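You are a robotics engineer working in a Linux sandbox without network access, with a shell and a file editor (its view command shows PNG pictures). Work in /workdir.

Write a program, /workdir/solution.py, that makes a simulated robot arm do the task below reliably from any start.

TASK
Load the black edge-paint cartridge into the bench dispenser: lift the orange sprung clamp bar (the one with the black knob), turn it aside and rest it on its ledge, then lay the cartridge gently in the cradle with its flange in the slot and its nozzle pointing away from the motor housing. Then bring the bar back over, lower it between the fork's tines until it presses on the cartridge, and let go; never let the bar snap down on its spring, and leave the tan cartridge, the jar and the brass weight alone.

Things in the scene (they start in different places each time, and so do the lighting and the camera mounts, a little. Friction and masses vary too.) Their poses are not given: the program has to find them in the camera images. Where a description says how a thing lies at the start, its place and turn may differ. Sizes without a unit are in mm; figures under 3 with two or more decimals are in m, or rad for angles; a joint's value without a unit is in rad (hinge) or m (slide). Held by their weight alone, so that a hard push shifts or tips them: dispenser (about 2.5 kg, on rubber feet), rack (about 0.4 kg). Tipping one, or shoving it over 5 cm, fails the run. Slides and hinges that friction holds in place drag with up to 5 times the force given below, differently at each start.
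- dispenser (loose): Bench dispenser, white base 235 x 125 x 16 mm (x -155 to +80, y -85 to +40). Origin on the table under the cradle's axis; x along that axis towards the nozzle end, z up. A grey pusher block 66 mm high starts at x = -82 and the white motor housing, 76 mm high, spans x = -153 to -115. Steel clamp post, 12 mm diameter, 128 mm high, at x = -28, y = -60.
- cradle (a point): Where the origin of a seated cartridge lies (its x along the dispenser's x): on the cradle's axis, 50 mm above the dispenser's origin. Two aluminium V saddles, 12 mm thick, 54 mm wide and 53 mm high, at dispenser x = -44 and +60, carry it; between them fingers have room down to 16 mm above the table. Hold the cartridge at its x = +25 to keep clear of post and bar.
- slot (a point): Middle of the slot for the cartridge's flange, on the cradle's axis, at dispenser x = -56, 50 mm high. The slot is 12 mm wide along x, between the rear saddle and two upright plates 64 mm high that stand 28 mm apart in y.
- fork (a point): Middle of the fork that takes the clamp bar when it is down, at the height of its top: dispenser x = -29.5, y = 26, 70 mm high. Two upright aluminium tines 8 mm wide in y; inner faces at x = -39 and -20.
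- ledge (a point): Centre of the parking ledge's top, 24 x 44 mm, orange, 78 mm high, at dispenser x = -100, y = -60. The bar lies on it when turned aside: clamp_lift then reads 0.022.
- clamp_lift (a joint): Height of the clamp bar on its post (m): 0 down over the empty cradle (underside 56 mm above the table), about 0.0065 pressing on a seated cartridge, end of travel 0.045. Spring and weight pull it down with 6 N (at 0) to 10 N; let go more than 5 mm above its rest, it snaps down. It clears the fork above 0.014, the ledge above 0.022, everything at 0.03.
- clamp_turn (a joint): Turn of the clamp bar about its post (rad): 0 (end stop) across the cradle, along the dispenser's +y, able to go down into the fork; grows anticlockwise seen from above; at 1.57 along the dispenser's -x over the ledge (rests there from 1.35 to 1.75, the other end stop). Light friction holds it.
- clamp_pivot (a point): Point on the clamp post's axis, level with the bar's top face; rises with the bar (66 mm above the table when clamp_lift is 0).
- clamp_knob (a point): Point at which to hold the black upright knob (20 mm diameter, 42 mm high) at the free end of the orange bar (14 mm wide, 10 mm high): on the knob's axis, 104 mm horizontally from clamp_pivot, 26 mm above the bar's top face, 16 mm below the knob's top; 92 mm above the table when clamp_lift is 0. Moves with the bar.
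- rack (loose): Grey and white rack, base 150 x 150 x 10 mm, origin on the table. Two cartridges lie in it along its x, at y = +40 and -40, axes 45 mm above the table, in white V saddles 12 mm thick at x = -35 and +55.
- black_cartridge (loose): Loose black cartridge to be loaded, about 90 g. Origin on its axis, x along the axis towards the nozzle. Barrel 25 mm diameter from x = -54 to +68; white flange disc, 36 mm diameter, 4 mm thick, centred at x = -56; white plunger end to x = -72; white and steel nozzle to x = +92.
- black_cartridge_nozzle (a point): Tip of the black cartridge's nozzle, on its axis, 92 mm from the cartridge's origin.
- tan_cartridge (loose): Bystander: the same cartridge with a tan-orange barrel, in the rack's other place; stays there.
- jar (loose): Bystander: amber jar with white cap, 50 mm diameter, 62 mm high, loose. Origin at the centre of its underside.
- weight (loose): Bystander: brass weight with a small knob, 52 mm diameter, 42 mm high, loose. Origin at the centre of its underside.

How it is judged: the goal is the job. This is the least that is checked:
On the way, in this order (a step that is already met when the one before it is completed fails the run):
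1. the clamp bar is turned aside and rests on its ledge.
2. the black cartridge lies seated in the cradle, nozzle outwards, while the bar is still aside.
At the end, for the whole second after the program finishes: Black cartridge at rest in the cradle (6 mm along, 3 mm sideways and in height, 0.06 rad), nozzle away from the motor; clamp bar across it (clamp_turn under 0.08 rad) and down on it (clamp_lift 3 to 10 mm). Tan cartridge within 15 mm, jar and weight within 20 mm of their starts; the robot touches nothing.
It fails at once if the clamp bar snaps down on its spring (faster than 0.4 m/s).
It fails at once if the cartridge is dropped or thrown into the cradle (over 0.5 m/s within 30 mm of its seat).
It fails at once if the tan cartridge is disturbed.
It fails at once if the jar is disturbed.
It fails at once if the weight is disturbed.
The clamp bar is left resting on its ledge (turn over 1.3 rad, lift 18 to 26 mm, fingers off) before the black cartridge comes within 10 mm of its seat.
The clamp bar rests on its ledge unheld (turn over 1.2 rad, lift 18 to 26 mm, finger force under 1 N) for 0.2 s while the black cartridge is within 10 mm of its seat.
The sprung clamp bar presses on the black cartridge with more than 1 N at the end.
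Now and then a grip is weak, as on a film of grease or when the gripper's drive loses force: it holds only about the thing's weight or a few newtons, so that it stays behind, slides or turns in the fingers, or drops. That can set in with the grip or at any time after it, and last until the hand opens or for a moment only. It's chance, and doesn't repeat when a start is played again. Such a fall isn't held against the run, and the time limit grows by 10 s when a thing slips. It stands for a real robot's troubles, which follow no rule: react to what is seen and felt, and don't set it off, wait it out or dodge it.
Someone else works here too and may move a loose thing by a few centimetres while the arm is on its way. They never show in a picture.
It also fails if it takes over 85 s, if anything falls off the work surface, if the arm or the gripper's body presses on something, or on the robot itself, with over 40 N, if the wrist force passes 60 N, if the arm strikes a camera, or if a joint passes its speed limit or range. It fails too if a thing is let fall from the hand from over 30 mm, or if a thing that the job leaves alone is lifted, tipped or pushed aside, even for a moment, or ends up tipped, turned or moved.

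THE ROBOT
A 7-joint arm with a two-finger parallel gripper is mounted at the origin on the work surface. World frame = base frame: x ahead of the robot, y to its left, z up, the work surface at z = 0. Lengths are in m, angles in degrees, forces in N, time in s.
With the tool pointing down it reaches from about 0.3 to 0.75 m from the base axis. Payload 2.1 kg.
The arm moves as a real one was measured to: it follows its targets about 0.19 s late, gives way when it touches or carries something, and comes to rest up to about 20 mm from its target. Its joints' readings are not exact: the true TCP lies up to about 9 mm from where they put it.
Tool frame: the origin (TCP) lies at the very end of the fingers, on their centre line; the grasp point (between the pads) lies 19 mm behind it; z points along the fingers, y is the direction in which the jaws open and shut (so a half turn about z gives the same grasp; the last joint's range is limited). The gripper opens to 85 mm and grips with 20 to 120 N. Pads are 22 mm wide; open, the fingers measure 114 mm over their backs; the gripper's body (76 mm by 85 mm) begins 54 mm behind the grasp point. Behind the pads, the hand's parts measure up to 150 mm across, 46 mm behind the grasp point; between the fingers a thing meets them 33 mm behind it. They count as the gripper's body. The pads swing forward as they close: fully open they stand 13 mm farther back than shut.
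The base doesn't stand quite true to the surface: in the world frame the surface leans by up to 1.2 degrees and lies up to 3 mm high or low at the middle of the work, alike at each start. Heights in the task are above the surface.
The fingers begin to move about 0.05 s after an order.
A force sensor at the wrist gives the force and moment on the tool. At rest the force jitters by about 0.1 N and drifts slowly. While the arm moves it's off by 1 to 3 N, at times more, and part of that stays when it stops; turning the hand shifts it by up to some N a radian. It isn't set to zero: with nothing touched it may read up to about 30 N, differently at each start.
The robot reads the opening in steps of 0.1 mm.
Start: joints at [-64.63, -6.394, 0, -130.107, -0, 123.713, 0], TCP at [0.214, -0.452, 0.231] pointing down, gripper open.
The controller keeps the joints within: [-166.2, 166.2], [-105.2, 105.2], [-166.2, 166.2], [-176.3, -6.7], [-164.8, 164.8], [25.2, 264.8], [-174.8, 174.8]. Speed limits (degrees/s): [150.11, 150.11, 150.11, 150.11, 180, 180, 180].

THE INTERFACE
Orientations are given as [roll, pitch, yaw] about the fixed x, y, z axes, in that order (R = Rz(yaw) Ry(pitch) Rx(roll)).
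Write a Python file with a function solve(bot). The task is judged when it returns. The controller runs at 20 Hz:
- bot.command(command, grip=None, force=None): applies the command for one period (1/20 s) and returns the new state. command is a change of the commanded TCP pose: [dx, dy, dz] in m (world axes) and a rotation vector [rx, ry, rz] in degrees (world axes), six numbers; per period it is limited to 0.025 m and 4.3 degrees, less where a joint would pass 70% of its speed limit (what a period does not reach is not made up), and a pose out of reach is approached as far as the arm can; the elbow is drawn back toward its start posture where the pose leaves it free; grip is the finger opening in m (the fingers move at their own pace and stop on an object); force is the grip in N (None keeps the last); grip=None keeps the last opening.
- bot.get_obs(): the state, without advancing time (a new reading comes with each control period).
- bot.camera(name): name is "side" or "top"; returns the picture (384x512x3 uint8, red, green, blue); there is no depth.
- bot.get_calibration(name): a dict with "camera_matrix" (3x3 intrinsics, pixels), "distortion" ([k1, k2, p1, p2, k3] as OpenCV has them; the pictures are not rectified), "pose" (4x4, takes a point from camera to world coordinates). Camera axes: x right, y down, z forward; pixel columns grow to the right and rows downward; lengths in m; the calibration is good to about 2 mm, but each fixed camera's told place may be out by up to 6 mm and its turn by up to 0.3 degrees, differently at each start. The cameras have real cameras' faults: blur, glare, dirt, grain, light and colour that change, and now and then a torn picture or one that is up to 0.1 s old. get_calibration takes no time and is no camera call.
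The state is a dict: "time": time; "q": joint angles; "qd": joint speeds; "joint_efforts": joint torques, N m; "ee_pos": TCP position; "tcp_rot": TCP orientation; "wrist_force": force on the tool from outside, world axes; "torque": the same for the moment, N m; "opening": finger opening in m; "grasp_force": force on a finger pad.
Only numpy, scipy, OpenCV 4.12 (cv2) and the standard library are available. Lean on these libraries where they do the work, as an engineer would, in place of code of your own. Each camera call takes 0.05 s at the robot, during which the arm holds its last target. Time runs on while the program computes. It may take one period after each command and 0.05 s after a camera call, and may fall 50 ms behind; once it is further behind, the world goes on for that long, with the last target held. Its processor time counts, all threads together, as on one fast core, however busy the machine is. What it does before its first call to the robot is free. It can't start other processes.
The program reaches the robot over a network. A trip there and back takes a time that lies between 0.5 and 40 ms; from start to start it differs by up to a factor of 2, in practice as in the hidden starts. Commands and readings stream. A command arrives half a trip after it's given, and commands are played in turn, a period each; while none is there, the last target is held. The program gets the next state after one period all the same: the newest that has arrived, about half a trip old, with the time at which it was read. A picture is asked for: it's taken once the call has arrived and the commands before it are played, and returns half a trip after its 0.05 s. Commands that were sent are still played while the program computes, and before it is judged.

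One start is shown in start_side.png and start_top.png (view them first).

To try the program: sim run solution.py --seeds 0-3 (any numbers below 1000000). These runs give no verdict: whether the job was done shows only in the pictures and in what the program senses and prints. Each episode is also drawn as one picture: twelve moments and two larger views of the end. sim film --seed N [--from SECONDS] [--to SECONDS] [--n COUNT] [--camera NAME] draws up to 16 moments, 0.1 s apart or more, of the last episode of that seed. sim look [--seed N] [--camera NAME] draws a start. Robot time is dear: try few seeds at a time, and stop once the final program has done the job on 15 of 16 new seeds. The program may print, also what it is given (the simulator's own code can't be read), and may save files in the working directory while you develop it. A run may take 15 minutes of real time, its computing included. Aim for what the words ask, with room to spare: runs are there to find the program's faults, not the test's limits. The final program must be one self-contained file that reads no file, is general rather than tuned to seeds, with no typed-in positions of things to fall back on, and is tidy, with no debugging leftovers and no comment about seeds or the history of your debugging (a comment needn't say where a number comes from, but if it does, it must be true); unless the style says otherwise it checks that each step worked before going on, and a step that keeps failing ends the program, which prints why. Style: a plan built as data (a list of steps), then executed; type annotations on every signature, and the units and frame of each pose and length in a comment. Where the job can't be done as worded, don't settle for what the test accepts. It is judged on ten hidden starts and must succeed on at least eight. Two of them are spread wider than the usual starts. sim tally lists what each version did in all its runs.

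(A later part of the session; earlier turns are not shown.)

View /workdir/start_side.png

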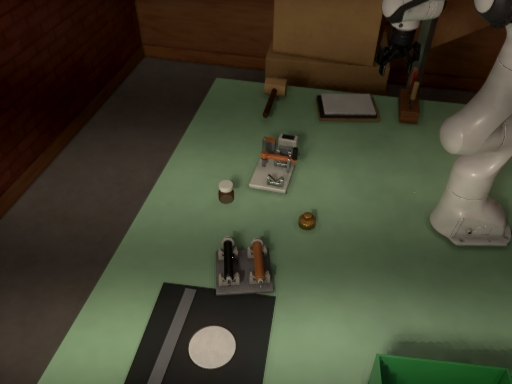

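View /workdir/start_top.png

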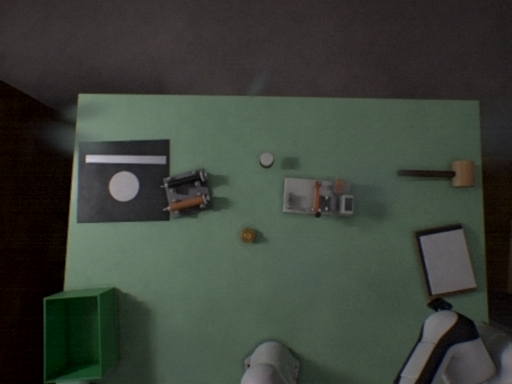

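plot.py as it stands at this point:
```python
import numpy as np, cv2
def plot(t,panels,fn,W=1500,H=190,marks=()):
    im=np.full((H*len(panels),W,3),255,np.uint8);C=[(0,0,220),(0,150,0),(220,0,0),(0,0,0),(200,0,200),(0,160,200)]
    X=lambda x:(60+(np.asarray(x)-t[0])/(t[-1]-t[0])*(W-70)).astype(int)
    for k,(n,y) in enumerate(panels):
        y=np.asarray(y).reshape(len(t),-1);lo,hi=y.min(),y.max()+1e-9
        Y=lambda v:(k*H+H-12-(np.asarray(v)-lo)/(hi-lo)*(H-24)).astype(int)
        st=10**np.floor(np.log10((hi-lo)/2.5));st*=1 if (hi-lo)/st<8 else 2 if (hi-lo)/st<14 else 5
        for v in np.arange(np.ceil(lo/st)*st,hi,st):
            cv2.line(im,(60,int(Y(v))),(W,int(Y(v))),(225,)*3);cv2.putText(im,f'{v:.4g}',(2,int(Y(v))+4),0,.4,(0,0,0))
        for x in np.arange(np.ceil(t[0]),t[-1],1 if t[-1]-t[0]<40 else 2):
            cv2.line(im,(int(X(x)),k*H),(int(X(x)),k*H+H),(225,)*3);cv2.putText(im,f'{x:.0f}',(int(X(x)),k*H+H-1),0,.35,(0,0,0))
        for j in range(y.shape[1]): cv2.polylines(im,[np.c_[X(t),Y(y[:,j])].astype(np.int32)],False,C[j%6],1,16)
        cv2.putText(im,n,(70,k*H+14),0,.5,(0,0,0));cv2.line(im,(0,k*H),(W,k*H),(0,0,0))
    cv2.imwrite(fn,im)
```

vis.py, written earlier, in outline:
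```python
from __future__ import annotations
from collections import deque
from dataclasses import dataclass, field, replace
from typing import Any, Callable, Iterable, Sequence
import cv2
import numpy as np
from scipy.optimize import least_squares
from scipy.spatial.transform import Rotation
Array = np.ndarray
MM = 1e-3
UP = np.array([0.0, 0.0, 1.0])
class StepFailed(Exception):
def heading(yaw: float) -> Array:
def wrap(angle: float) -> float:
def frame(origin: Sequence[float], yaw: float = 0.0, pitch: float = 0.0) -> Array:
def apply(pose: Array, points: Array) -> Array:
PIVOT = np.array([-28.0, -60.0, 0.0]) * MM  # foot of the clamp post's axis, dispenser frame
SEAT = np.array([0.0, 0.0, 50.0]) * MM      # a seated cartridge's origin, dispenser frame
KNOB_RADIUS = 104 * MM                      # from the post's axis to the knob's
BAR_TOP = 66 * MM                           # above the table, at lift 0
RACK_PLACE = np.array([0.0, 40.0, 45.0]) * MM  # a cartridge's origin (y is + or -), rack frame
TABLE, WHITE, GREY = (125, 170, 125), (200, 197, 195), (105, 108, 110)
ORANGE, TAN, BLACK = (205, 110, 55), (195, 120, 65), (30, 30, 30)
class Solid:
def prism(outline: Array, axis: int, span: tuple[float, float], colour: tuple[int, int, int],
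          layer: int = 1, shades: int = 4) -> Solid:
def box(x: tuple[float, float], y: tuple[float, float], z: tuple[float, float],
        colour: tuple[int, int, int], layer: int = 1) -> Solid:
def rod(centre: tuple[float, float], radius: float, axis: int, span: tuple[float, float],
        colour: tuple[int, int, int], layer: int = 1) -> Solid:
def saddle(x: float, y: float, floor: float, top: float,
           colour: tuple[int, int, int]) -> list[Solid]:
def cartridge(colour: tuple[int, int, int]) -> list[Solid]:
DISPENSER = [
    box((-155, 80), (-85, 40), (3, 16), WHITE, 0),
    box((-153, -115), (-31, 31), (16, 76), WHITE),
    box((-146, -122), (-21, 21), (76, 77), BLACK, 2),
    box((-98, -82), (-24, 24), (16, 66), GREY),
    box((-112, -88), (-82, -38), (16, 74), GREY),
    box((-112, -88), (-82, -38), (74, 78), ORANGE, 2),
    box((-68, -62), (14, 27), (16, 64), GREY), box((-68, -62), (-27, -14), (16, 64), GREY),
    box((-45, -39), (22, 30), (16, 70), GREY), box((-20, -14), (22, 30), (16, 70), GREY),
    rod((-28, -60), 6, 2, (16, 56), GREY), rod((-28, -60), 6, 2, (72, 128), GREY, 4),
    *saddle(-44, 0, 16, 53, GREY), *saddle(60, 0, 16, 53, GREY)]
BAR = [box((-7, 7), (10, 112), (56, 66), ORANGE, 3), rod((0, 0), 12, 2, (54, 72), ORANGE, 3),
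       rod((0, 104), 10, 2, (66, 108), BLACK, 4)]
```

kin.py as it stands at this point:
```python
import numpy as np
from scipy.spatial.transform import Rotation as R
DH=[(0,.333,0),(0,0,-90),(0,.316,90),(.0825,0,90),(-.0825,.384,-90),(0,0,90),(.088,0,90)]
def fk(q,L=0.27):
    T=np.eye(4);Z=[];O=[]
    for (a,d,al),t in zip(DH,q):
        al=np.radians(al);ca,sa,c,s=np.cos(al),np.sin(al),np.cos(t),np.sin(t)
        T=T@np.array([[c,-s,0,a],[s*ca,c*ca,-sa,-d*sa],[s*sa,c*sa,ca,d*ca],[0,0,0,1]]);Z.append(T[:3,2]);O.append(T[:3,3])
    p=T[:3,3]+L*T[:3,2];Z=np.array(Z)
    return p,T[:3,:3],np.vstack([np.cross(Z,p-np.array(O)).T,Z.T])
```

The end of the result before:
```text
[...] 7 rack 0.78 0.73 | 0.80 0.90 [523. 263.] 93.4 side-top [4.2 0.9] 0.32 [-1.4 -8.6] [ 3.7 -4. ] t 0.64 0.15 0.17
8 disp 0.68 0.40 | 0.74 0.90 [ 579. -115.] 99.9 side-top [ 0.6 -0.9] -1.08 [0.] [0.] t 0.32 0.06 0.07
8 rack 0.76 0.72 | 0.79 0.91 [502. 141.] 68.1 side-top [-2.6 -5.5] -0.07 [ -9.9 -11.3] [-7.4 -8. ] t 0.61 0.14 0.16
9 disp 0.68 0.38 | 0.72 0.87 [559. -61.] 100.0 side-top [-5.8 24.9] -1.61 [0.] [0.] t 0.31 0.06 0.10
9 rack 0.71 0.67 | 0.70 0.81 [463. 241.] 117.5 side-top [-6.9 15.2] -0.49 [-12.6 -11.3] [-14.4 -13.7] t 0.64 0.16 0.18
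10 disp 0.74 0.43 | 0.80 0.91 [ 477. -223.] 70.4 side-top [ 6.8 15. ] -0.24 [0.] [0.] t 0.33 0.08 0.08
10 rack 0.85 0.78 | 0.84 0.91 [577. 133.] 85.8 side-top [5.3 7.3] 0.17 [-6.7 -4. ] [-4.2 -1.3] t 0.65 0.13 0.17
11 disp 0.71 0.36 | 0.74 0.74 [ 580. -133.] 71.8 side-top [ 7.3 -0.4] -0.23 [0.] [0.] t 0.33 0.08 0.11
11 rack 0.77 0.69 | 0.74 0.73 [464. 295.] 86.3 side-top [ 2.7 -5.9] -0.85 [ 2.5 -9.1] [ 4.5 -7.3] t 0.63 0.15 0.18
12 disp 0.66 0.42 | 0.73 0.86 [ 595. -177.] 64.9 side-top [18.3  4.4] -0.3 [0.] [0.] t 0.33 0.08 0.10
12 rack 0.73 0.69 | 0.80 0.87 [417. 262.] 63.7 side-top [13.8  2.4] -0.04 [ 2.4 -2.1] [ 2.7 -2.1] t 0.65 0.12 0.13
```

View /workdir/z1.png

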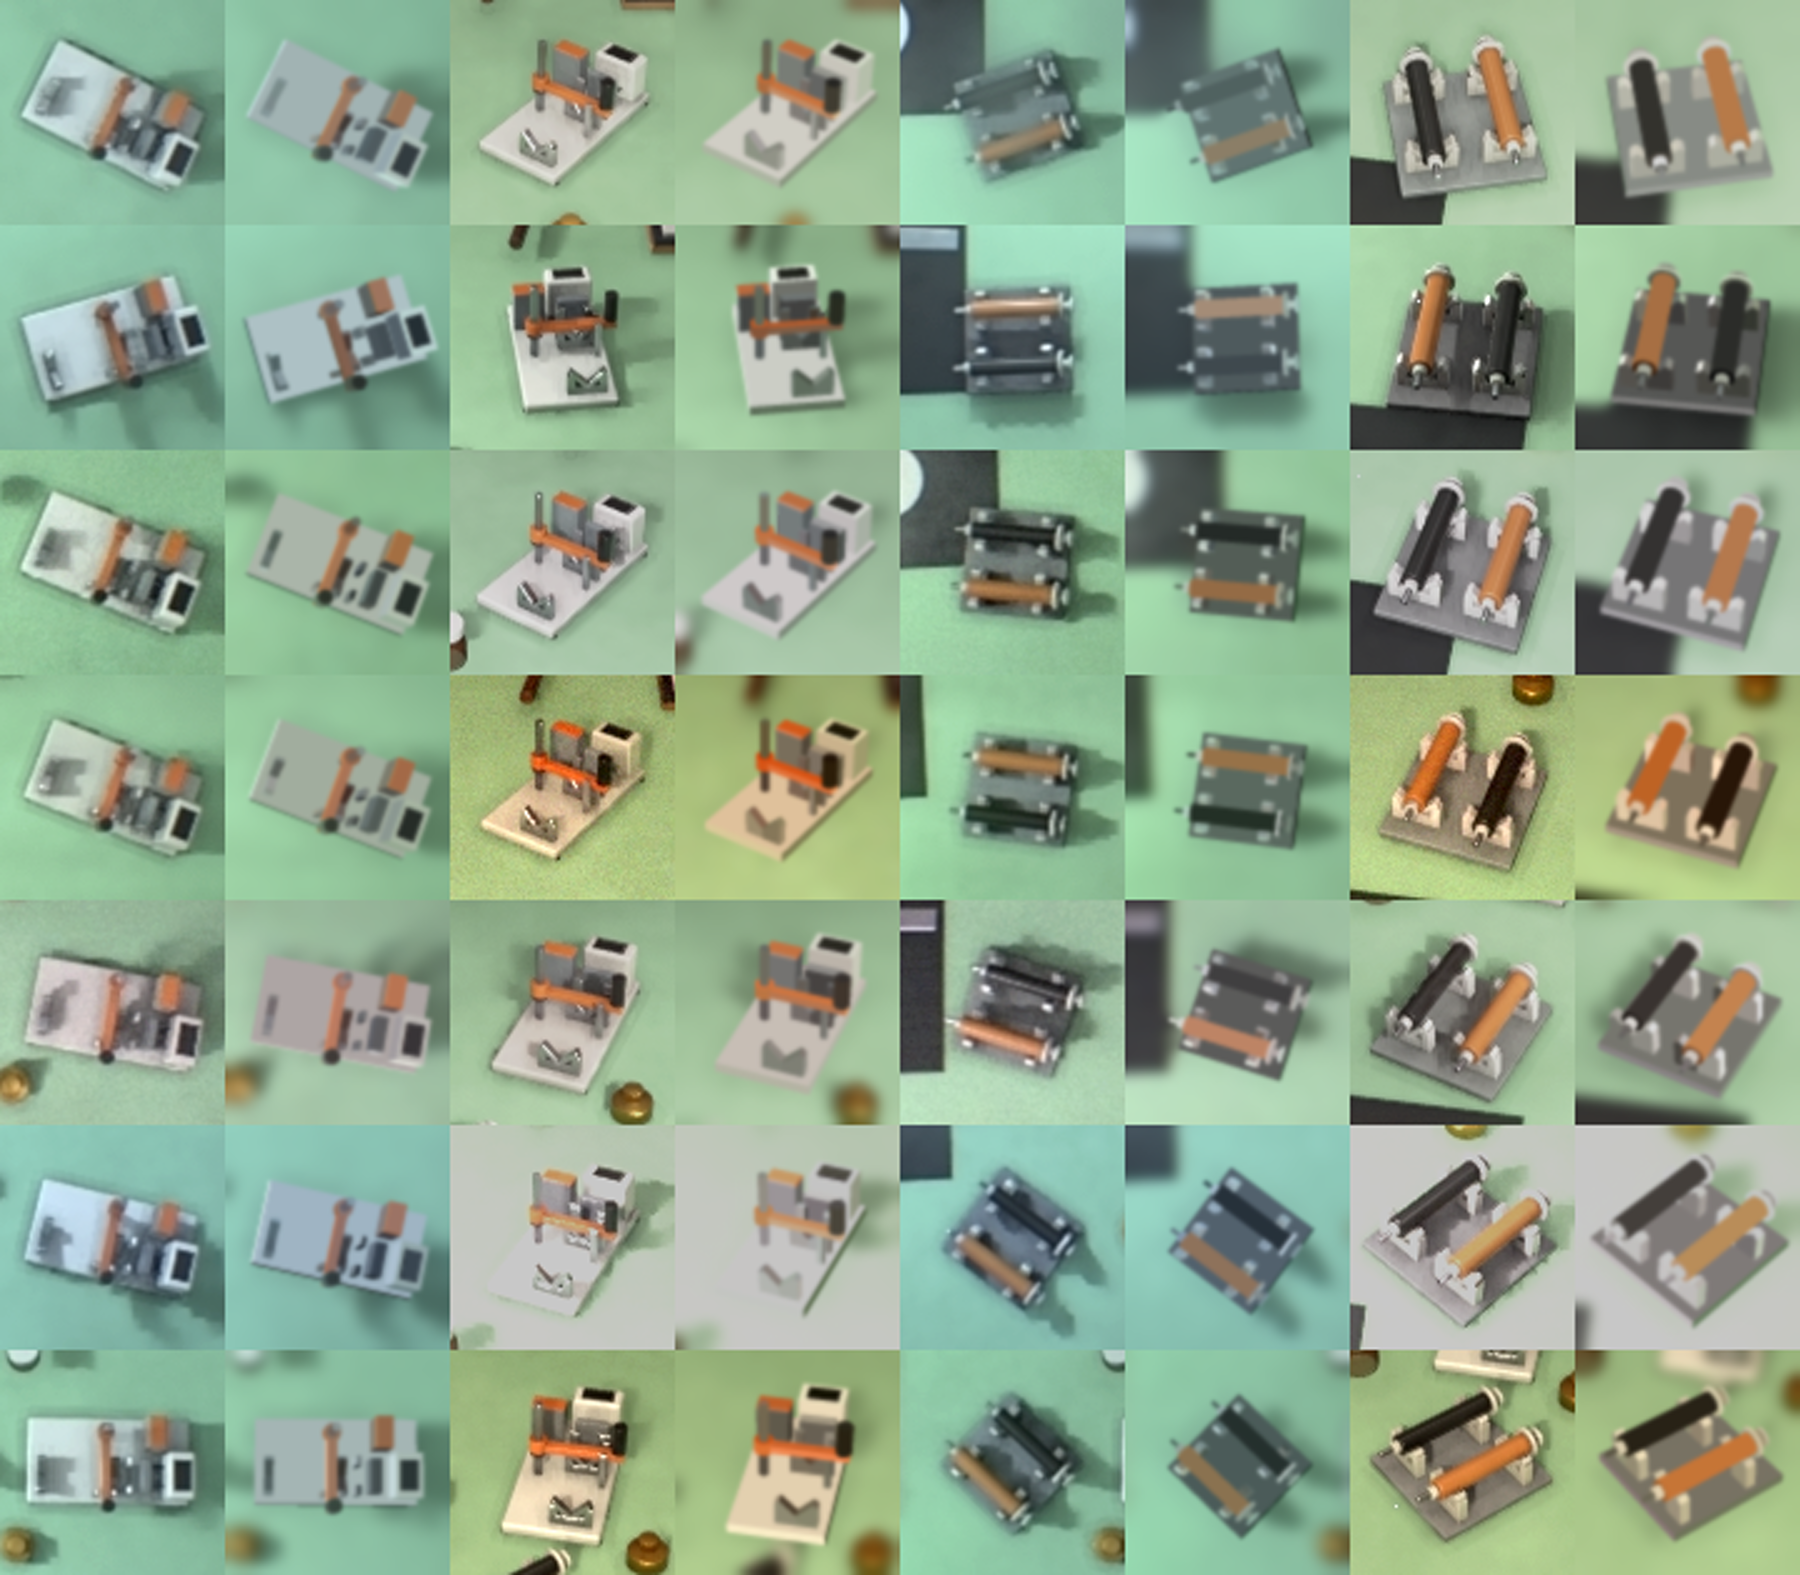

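```bash
cd /workdir; cat > part_arm.py <<'E'
# ---------------------------------------------------------------- the arm

PERIOD = 0.05
LAG = 4                          # periods by which the arm follows its target
POSITION_GAINS = (0.7, 5.0)      # proportional, integral (1/s): they overcome joint friction
ROTATION_GAINS = (0.3, 3.0)
YIELD_GAIN = 2.5 * MM            # target speed per newton along a force-controlled direction
FORCE_LIMIT = 28.0               # any motion stops at this contact force
Stop = Callable[[], bool]


def pointing_down(yaw: float) -> Rotation:
    """Orientation of the tool pointing down with its x at `yaw` (arm frame)."""
    return Rotation.from_euler("xyz", [np.pi, 0.0, yaw])


def ease(share: float) -> float:
    """Smooth step from 0 to 1."""
    share = min(share, 1.0)
    return share * share * (3 - 2 * share)


class Arm:
    """Position and force control of the TCP, tool pointing down. Positions: arm frame, m."""

    def __init__(self, bot: Any) -> None:
        self.bot = bot
        self.state = bot.get_obs()
        self.goal = self.position                           # where the TCP should be
        self.yaw = np.radians(self.state["tcp_rot"][2])     # of the tool's x; not wrapped
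        self.goals = deque([(self.goal, self.yaw)] * LAG, LAG)
        self.error = np.zeros(6)    # m and rad, at the last period
        self.lead = np.zeros(6)     # m and rad: how far feedback has put the target off the goal
        self.zero = np.array(self.state["wrist_force"])
        self.grip: tuple[float | None, float | None] = (None, None)  # opening, force
        self.levelling = True       # off while a held thing fixes the hand's tilt

    @property
    def position(self) -> Array:
        """The TCP as the joints measure it."""
        return np.array(self.state["ee_pos"])

    @property
    def rotation(self) -> Rotation:
        """The tool's orientation as the joints measure it."""
        return Rotation.from_euler("xyz", self.state["tcp_rot"], degrees=True)

    @property
    def force(self) -> Array:
        """Force on the tool since the last tare (N, arm frame)."""
        return np.array(self.state["wrist_force"]) - self.zero

    @property
    def opening(self) -> float:
        """Gap between the pads (m)."""
        return self.state["opening"]

    def step(self, goal: Array | None = None, yaw: float | None = None,
             yielding: Sequence[tuple[Array, float]] = ()) -> None:
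        """One control period toward `goal` and `yaw` (default: stay).

        Along each unit vector in `yielding` the force on the tool is held at the given value
        instead of the position.
        """
        goal = self.goal if goal is None else goal
        yaw = self.yaw if yaw is None else yaw
        due, due_yaw = self.goals[0]
        error = np.r_[due - self.position,
                      (pointing_down(due_yaw) * self.rotation.inv()).as_rotvec()]
        if not self.levelling:
            error[3:] = self.error[3:] = 0.0
        proportional, integral = np.repeat([POSITION_GAINS, ROTATION_GAINS], 3, axis=0).T
        cap = np.repeat([6 * MM, 0.02], 3)
        error = np.clip(error, -cap, cap)
        change = proportional * (error - self.error) + integral * error * PERIOD
        for direction, wanted in yielding:
            push = np.clip(self.force @ direction - wanted, -10, 10)
            change[:3] += direction * (YIELD_GAIN * push * PERIOD - change[:3] @ direction)
        limit = np.repeat([45 * MM, 0.08], 3)
        change = np.clip(self.lead + change, -limit, limit) - self.lead
        self.lead += change
        command = change + np.r_[goal - self.goal, 0.0, 0.0, yaw - self.yaw]
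        self.goal, self.yaw, self.error = goal, yaw, error
        self.goals.append((goal, yaw))
        opening, force = self.grip
        self.state = self.bot.command([*command[:3], *np.degrees(command[3:])], opening, force)

    def adopt(self, directions: Iterable[Array] = np.eye(3)) -> None:
        """Take the present position as the goal along these unit vectors; the target stays."""
        for direction in directions:
            shift = direction * ((self.position - self.goal) @ direction)
            self.goal = self.goal + shift
            self.lead[:3] -= shift
            self.error[:3] -= direction * (self.error[:3] @ direction)
        self.goals.extend([(self.goal, self.yaw)] * LAG)

    def wait(self, seconds: float, yielding: Sequence[tuple[Array, float]] = ()) -> None:
        """Stay at the goal, except along the yielding directions."""
        for _ in range(round(seconds / PERIOD)):
            self.step(yielding=yielding)
        if yielding:
            self.adopt(direction for direction, _ in yielding)

    def tare(self) -> None:
        """Take the present force as zero."""
        readings = []
        for _ in range(4):
            self.step()
            readings.append(self.state["wrist_force"])
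        self.zero = np.mean(readings, 0)

    def settle(self, tolerance: float = 1.0 * MM, timeout: float = 1.5) -> None:
        """Wait until the TCP stays within `tolerance` (m) of its goal, or for `timeout` (s)."""
        calm = 0
        for _ in range(round(timeout / PERIOD)):
            self.step()
            calm = calm + 1 if np.linalg.norm(self.goal - self.position) < tolerance else 0
            if calm >= 2:
                return

    def move(self, goal: Array, yaw: float | None = None, speed: float = 0.25,
             stop: Stop | None = None) -> bool:
        """Go straight to `goal` at a mean `speed` (m/s). True if `stop` ended the move early."""
        start, start_yaw = self.goal, self.yaw
        turn = 0.0 if yaw is None else yaw - start_yaw
        length = np.linalg.norm(goal - start)
        count = int(max(length / speed, abs(turn) / 0.85, 1.8 * np.sqrt(length)) / PERIOD) + 1
        for index in range(count + LAG):
            share = ease((index + 1) / count)
            self.step(start + share * (goal - start), start_yaw + share * turn)
            if stop is not None and stop():
                return True
        return False


E
cat > t1.py <<'E'
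exec(open('part_head.py').read()+open('part_vision.py').read()+open('part_arm.py').read())
E
cat part_head.py part_vision.py part_arm.py > t1.py; cat >> t1.py <<'E'
import pickle,time
def solve(bot):
    d={'log':[],'pics':[]}
    for c in('side','top'):
        d[c+'_cal']=bot.get_calibration(c); d[c]=[bot.camera(c) for _ in range(3)]
    a=Arm(bot);st=a.step
    def step(*x,**k): st(*x,**k); d['log'].append((np.r_[a.goal,a.yaw],a.state,a.lead.copy()))
    a.step=step
    def pic(): d['pics'].append((a.state,[bot.camera('side') for _ in range(3)],bot.camera('top')))
    a.grip=(.06,40)
    a.move(np.array([.5,-.15,.17]),-1.57);a.settle();pic()
    a.move(np.array([.5,-.15,.14]),speed=.05);a.settle()
    a.move(np.array([.505,-.15,.14]));a.settle()
    a.move(np.array([.5,-.145,.14]));a.settle()
    a.move(np.array([.5,-.145,.17]),speed=.02);a.settle()
    a.move(np.array([.45,.05,.17]),-.8);a.settle();pic()
    a.move(np.array([.45,.05,.17]),0);a.settle();pic()
    a.move(np.array([.45,.05,.17]),1.57);a.settle();pic()
    pickle.dump(d,open(f'data/t1_{time.time():.3f}.pkl','wb'))
E
sim run t1.py --seeds 3
python3 -c "
import pickle,glob,numpy as np,cv2
from plot import plot
from vis import *
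d=pickle.load(open(sorted(glob.glob('data/t1*'))[-1],'rb'));L=d['log']
g=lambda k:np.array([o[k] for _,o,_ in L]);T=np.array([t for t,_,_ in L]);r=g('tcp_rot');r[:,0]=r[:,0]%360-180;r[:,2]-=np.degrees(T[:,3])
P=g('ee_pos');Td=np.r_[T[:1].repeat(4,0),T[:-4]];ld=np.array([l for _,_,l in L])
plot(g('time'),[('err delayed',np.clip((P-Td[:,:3])*1e3,-10,10)),('pos',np.clip((P-[.5,-.15,.15])*1e3,-20,30)),('rot',np.clip(r,-3,3)),('lead',ld[:,:3]*1e3),('leadr',ld[:,3:]*57),('F',g('wrist_force')-g('wrist_force')[0])],'z1.png')
I=[]
for o,s,t in d['pics']:
  v=View(d['side_cal'],s);u,w=v.project(o['ee_pos'][None])[0].astype(int);I.append(cv2.resize((v.image[w-65:w+12,u-32:u+32,::-1]/255)**.6*255,None,fx=7,fy=7,interpolation=cv2.INTER_CUBIC))
cv2.imwrite('z2.png',np.hstack(I).clip(0,255).astype(np.uint8))"
```

View /workdir/z1.png

View /workdir/z2.png

```text
seed 3: ran (21.93 s)
  peaks (forces smoothed over 0.04 s; joint_speed as a share of its limit): {'wrist_N': 2.12, 'joint_speed': 0.43}; upsets: ['dispenser was moved 25 mm at 1.7 s']
seed 3 drawn, picture: /workdir/pics/film_14_3.png
1 run
```

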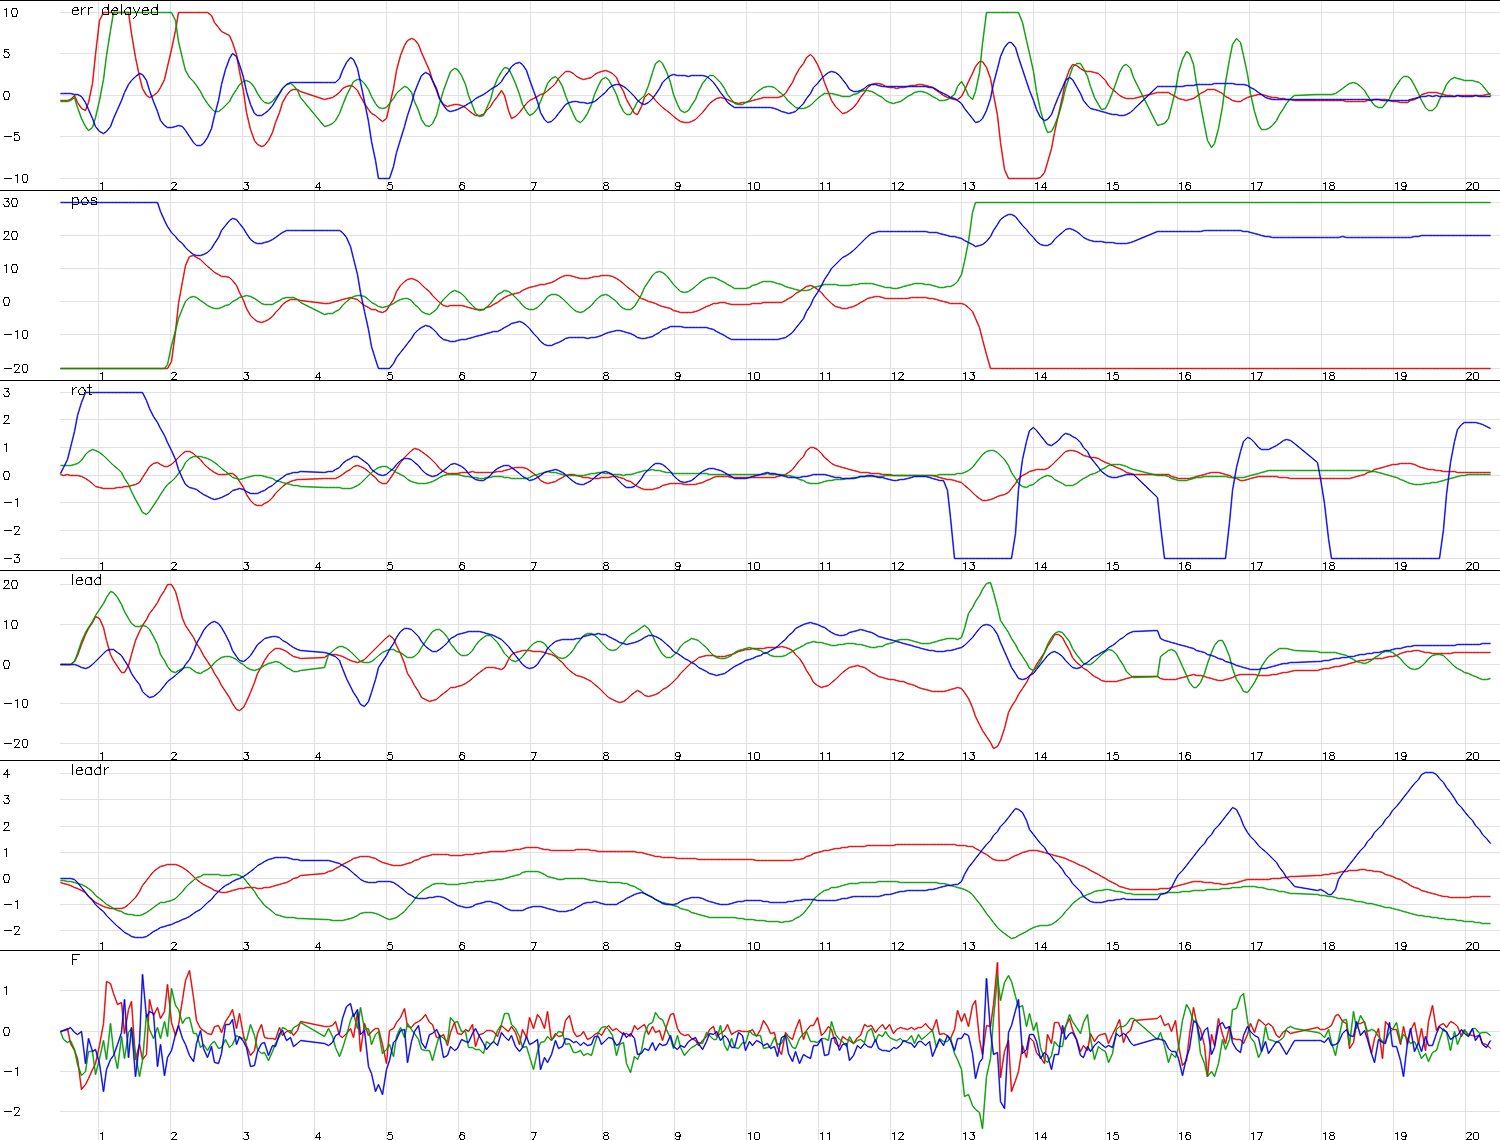

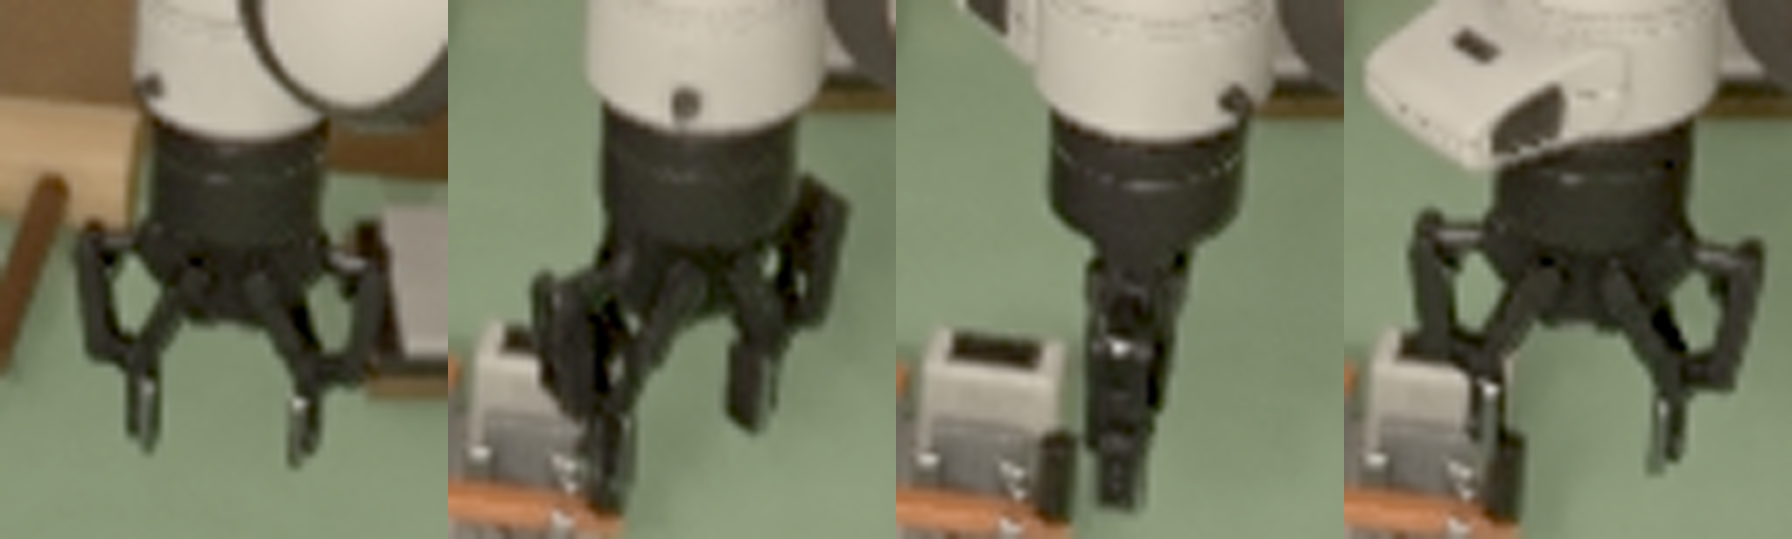

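```bash
cd /workdir; cat > ident.py <<'E'
import pickle,glob,numpy as np
from kin import DH
from scipy.spatial.transform import Rotation as R
from scipy.optimize import least_squares
MASS=[4.97,.65,3.23,3.59,1.23,1.67,.74+1.0]
COM=np.array([[0,0,-.05],[0,-.03,0],[.028,.039,-.067],[-.053,.104,.027],[-.012,.041,-.038],[.06,-.014,-.01],[0,0,.12]])
IN=[.02,.02,.03,.025,.025,.004,.008]
def dyn(q):
    T=np.eye(4);Z=[];O=[];M=np.zeros((7,7))
    for i,((a,d,al),t) in enumerate(zip(DH,q)):
        al=np.radians(al);ca,sa,c,s=np.cos(al),np.sin(al),np.cos(t),np.sin(t)
        T=T@np.array([[c,-s,0,a],[s*ca,c*ca,-sa,-d*sa],[s*sa,c*sa,ca,d*ca],[0,0,0,1]]);Z.append(T[:3,2]);O.append(T[:3,3])
        z=np.array(Z);Jv=np.cross(z,T[:3,:3]@COM[i]+T[:3,3]-np.array(O)).T
        M[:i+1,:i+1]+=MASS[i]*Jv.T@Jv+IN[i]*z@z.T
    J=lambda L:np.vstack([np.cross(z,T[:3,3]+L*T[:3,2]-np.array(O)).T,z.T])
    return T[:3,3]+.2804*T[:3,2],T[:3,:3],J(.2804),J(.107),M
Q0=np.radians([-64.63,-6.394,0,-130.107,0,123.713,0])
def ik(q,p,r):
    for k in range(2):
        pp,rr,J,_,_=dyn(q);Ji=np.linalg.pinv(J)
        q=q+Ji@np.r_[p-pp,R.from_matrix(r@rr.T).as_rotvec()]+(k==0)*.016*(np.eye(7)-Ji@J)@(Q0-q)
    return q
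P0=np.r_[np.log([40,30,50,25,35,25,10]),np.log([4,6,5,5,3,2,1]),np.log([.5,1,.5,1,.8,.6,.4]),np.log([500,15,37,2]),np.log(.15),0,.5,np.zeros(3)]
def stepq(P,q,v,qt0,qt1,Jf,M,ext=0):
    E=np.exp(P[:,:26]);I=np.eye(7);A=Jf[:3].T@Jf[:3];B=Jf[3:].T@Jf[3:];e=lambda i:E[:,i,None,None]
    K=E[:,:7,None]*I+e(21)*A+e(22)*B;D=E[:,7:14,None]*I+e(23)*A+e(24)*B;Mm=M*np.exp(P[:,26,None,None])+e(25)*I;dt=.0125
    for s in range(4):
        w=np.clip((s+1)/4*1+(.5-P[:,27:28]),-.5,1.5);qt=qt0+(qt1-qt0)*w
        b=(Mm@v[...,None])[...,0]+dt*((K@(qt-q)[...,None])[...,0]+P[:,28:29]*Jf[2]+P[:,29:30]*I[1]+P[:,30:31]*I[3]+ext)
        for _ in range(3): v=np.linalg.solve(Mm+dt*D+dt*(E[:,14:21]/(abs(v)+3e-4))[:,:,None]*I,b[...,None])[...,0]
        q=q+dt*v
    return q,v
if __name__=='__main__':
    runs=[]
    for pat in('ch','t1'):
        L=pickle.load(open(sorted(glob.glob(f'data/{pat}_*'))[0],'rb'))['log'];qt=Q0;S=[];last=None;prev=None
        for l in L:
            o=l[1]
            if pat=='ch': p=l[0][:3];r=R.from_euler('xyz',[180,0,l[0][3]],degrees=True).as_matrix()
            else:
                g=np.r_[l[0][:3],0,0,l[0][3]]+l[2]
                if prev is None: prev=np.r_[.21407,-.45143,.2282,0,0,np.radians(-64.63)];p,r=dyn(Q0)[:2]
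                p=p+(g-prev)[:3];r=R.from_rotvec((g-prev)[3:]).as_matrix()@r;prev=g
            n=1 if last is None else round((o['time']-last)/.05);last=o['time']
            q=np.radians(o['q']);dd=dyn(q)
            for _ in range(n-1): S.append((qt,q,dd,0))
            qt=ik(qt,p,r);S.append((qt,q,dd,1))
        runs.append(S)
    def sim(P):
        out=[]
        for S in runs:
            q=np.tile(S[0][1],(len(P),1));v=0*q;a=b=Q0
            for qt,qm,dd,w in S:
                q,v=stepq(P,q,v,a,b,dd[3],dd[4]);a,b=b,qt
                out.append(w*((q-qm)@dd[2].T)*[1e3,1e3,1e3,150,150,100])
        return np.c_[np.concatenate(out,1),(P-P0)*np.r_[np.ones(28)*4,1,1,1]]
    def jac(p):
        r=sim(np.vstack([p,p+np.eye(len(p))*.02]));return (r[1:]-r[0]).T/.02
    s=least_squares(lambda p:sim(p[None])[0],P0,jac,loss='soft_l1',max_nfev=25)
    print(np.exp(s.x[:26]).round(2),s.x[26:],np.sqrt(np.mean(s.fun[:-31].reshape(-1,6)**2,0)),np.median(abs(s.fun[:-31].reshape(-1,6)),0));np.save('data/P.npy',s.x)
E
time OMP_NUM_THREADS=1 python3 ident.py
```

```text
[8.9100e+00 1.8410e+01 2.8580e+01 1.9280e+01 1.1160e+01 2.6530e+01
 1.3500e+01 2.9700e+00 4.7200e+00 5.9200e+00 3.9600e+00 2.0300e+00
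 2.3200e+00 1.8400e+00 9.4000e-01 8.8000e-01 1.5000e-01 6.7000e-01
 3.2000e-01 7.5000e-01 7.0000e-01 3.3658e+02 1.2820e+01 3.3610e+01
 1.5000e+00 2.0000e-02] [-0.11203319  1.12330619 -0.23298456  1.1883588  -0.37633314] [1.42494384 1.81586435 5.73545071 1.63136311 1.28063836 0.78132563] [0.41166344 0.69779516 1.23603105 1.09901066 0.40965952 0.68423794]

real	0m12.836s
user	0m12.766s
sys	0m0.048s
```

```bash
cd /workdir; sed -i "s/        for l in L:/        for l in (L[:460] if pat=='ch' else L):/; s/max_nfev=25/max_nfev=60/; s/np.ones(28)\*4/np.ones(28)*8/; s/,0,.5,np.zeros(3)\]/,0,1,np.zeros(3)]/" ident.py; cat >> ident.py <<'E'
    from plot import plot
    f=s.fun[:-31].reshape(-1,6);plot(np.arange(len(f))*.05,[('p',f[:,:3]),('r',f[:,3:])],'z1.png',H=300)
E
OMP_NUM_THREADS=1 python3 ident.py
```

View /workdir/z1.png

```text
[1.8700e+01 2.5850e+01 3.3980e+01 1.9650e+01 9.6400e+00 2.7990e+01
 1.0410e+01 3.5700e+00 6.1900e+00 6.7800e+00 4.4700e+00 3.1400e+00
 2.5400e+00 1.4600e+00 1.3000e+00 1.0200e+00 1.9000e-01 7.5000e-01
 3.1000e-01 8.1000e-01 6.3000e-01 3.7913e+02 1.5680e+01 3.8060e+01
 1.9600e+00 6.0000e-02] [ 0.04306274  1.0591592  -0.80065474  1.20271842 -0.2401963 ] [1.170469   1.76183171 5.48239901 1.64325857 1.10754223 0.76973798] [0.37876358 0.77014684 1.1382931  1.18526079 0.36463752 0.66828676]
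```

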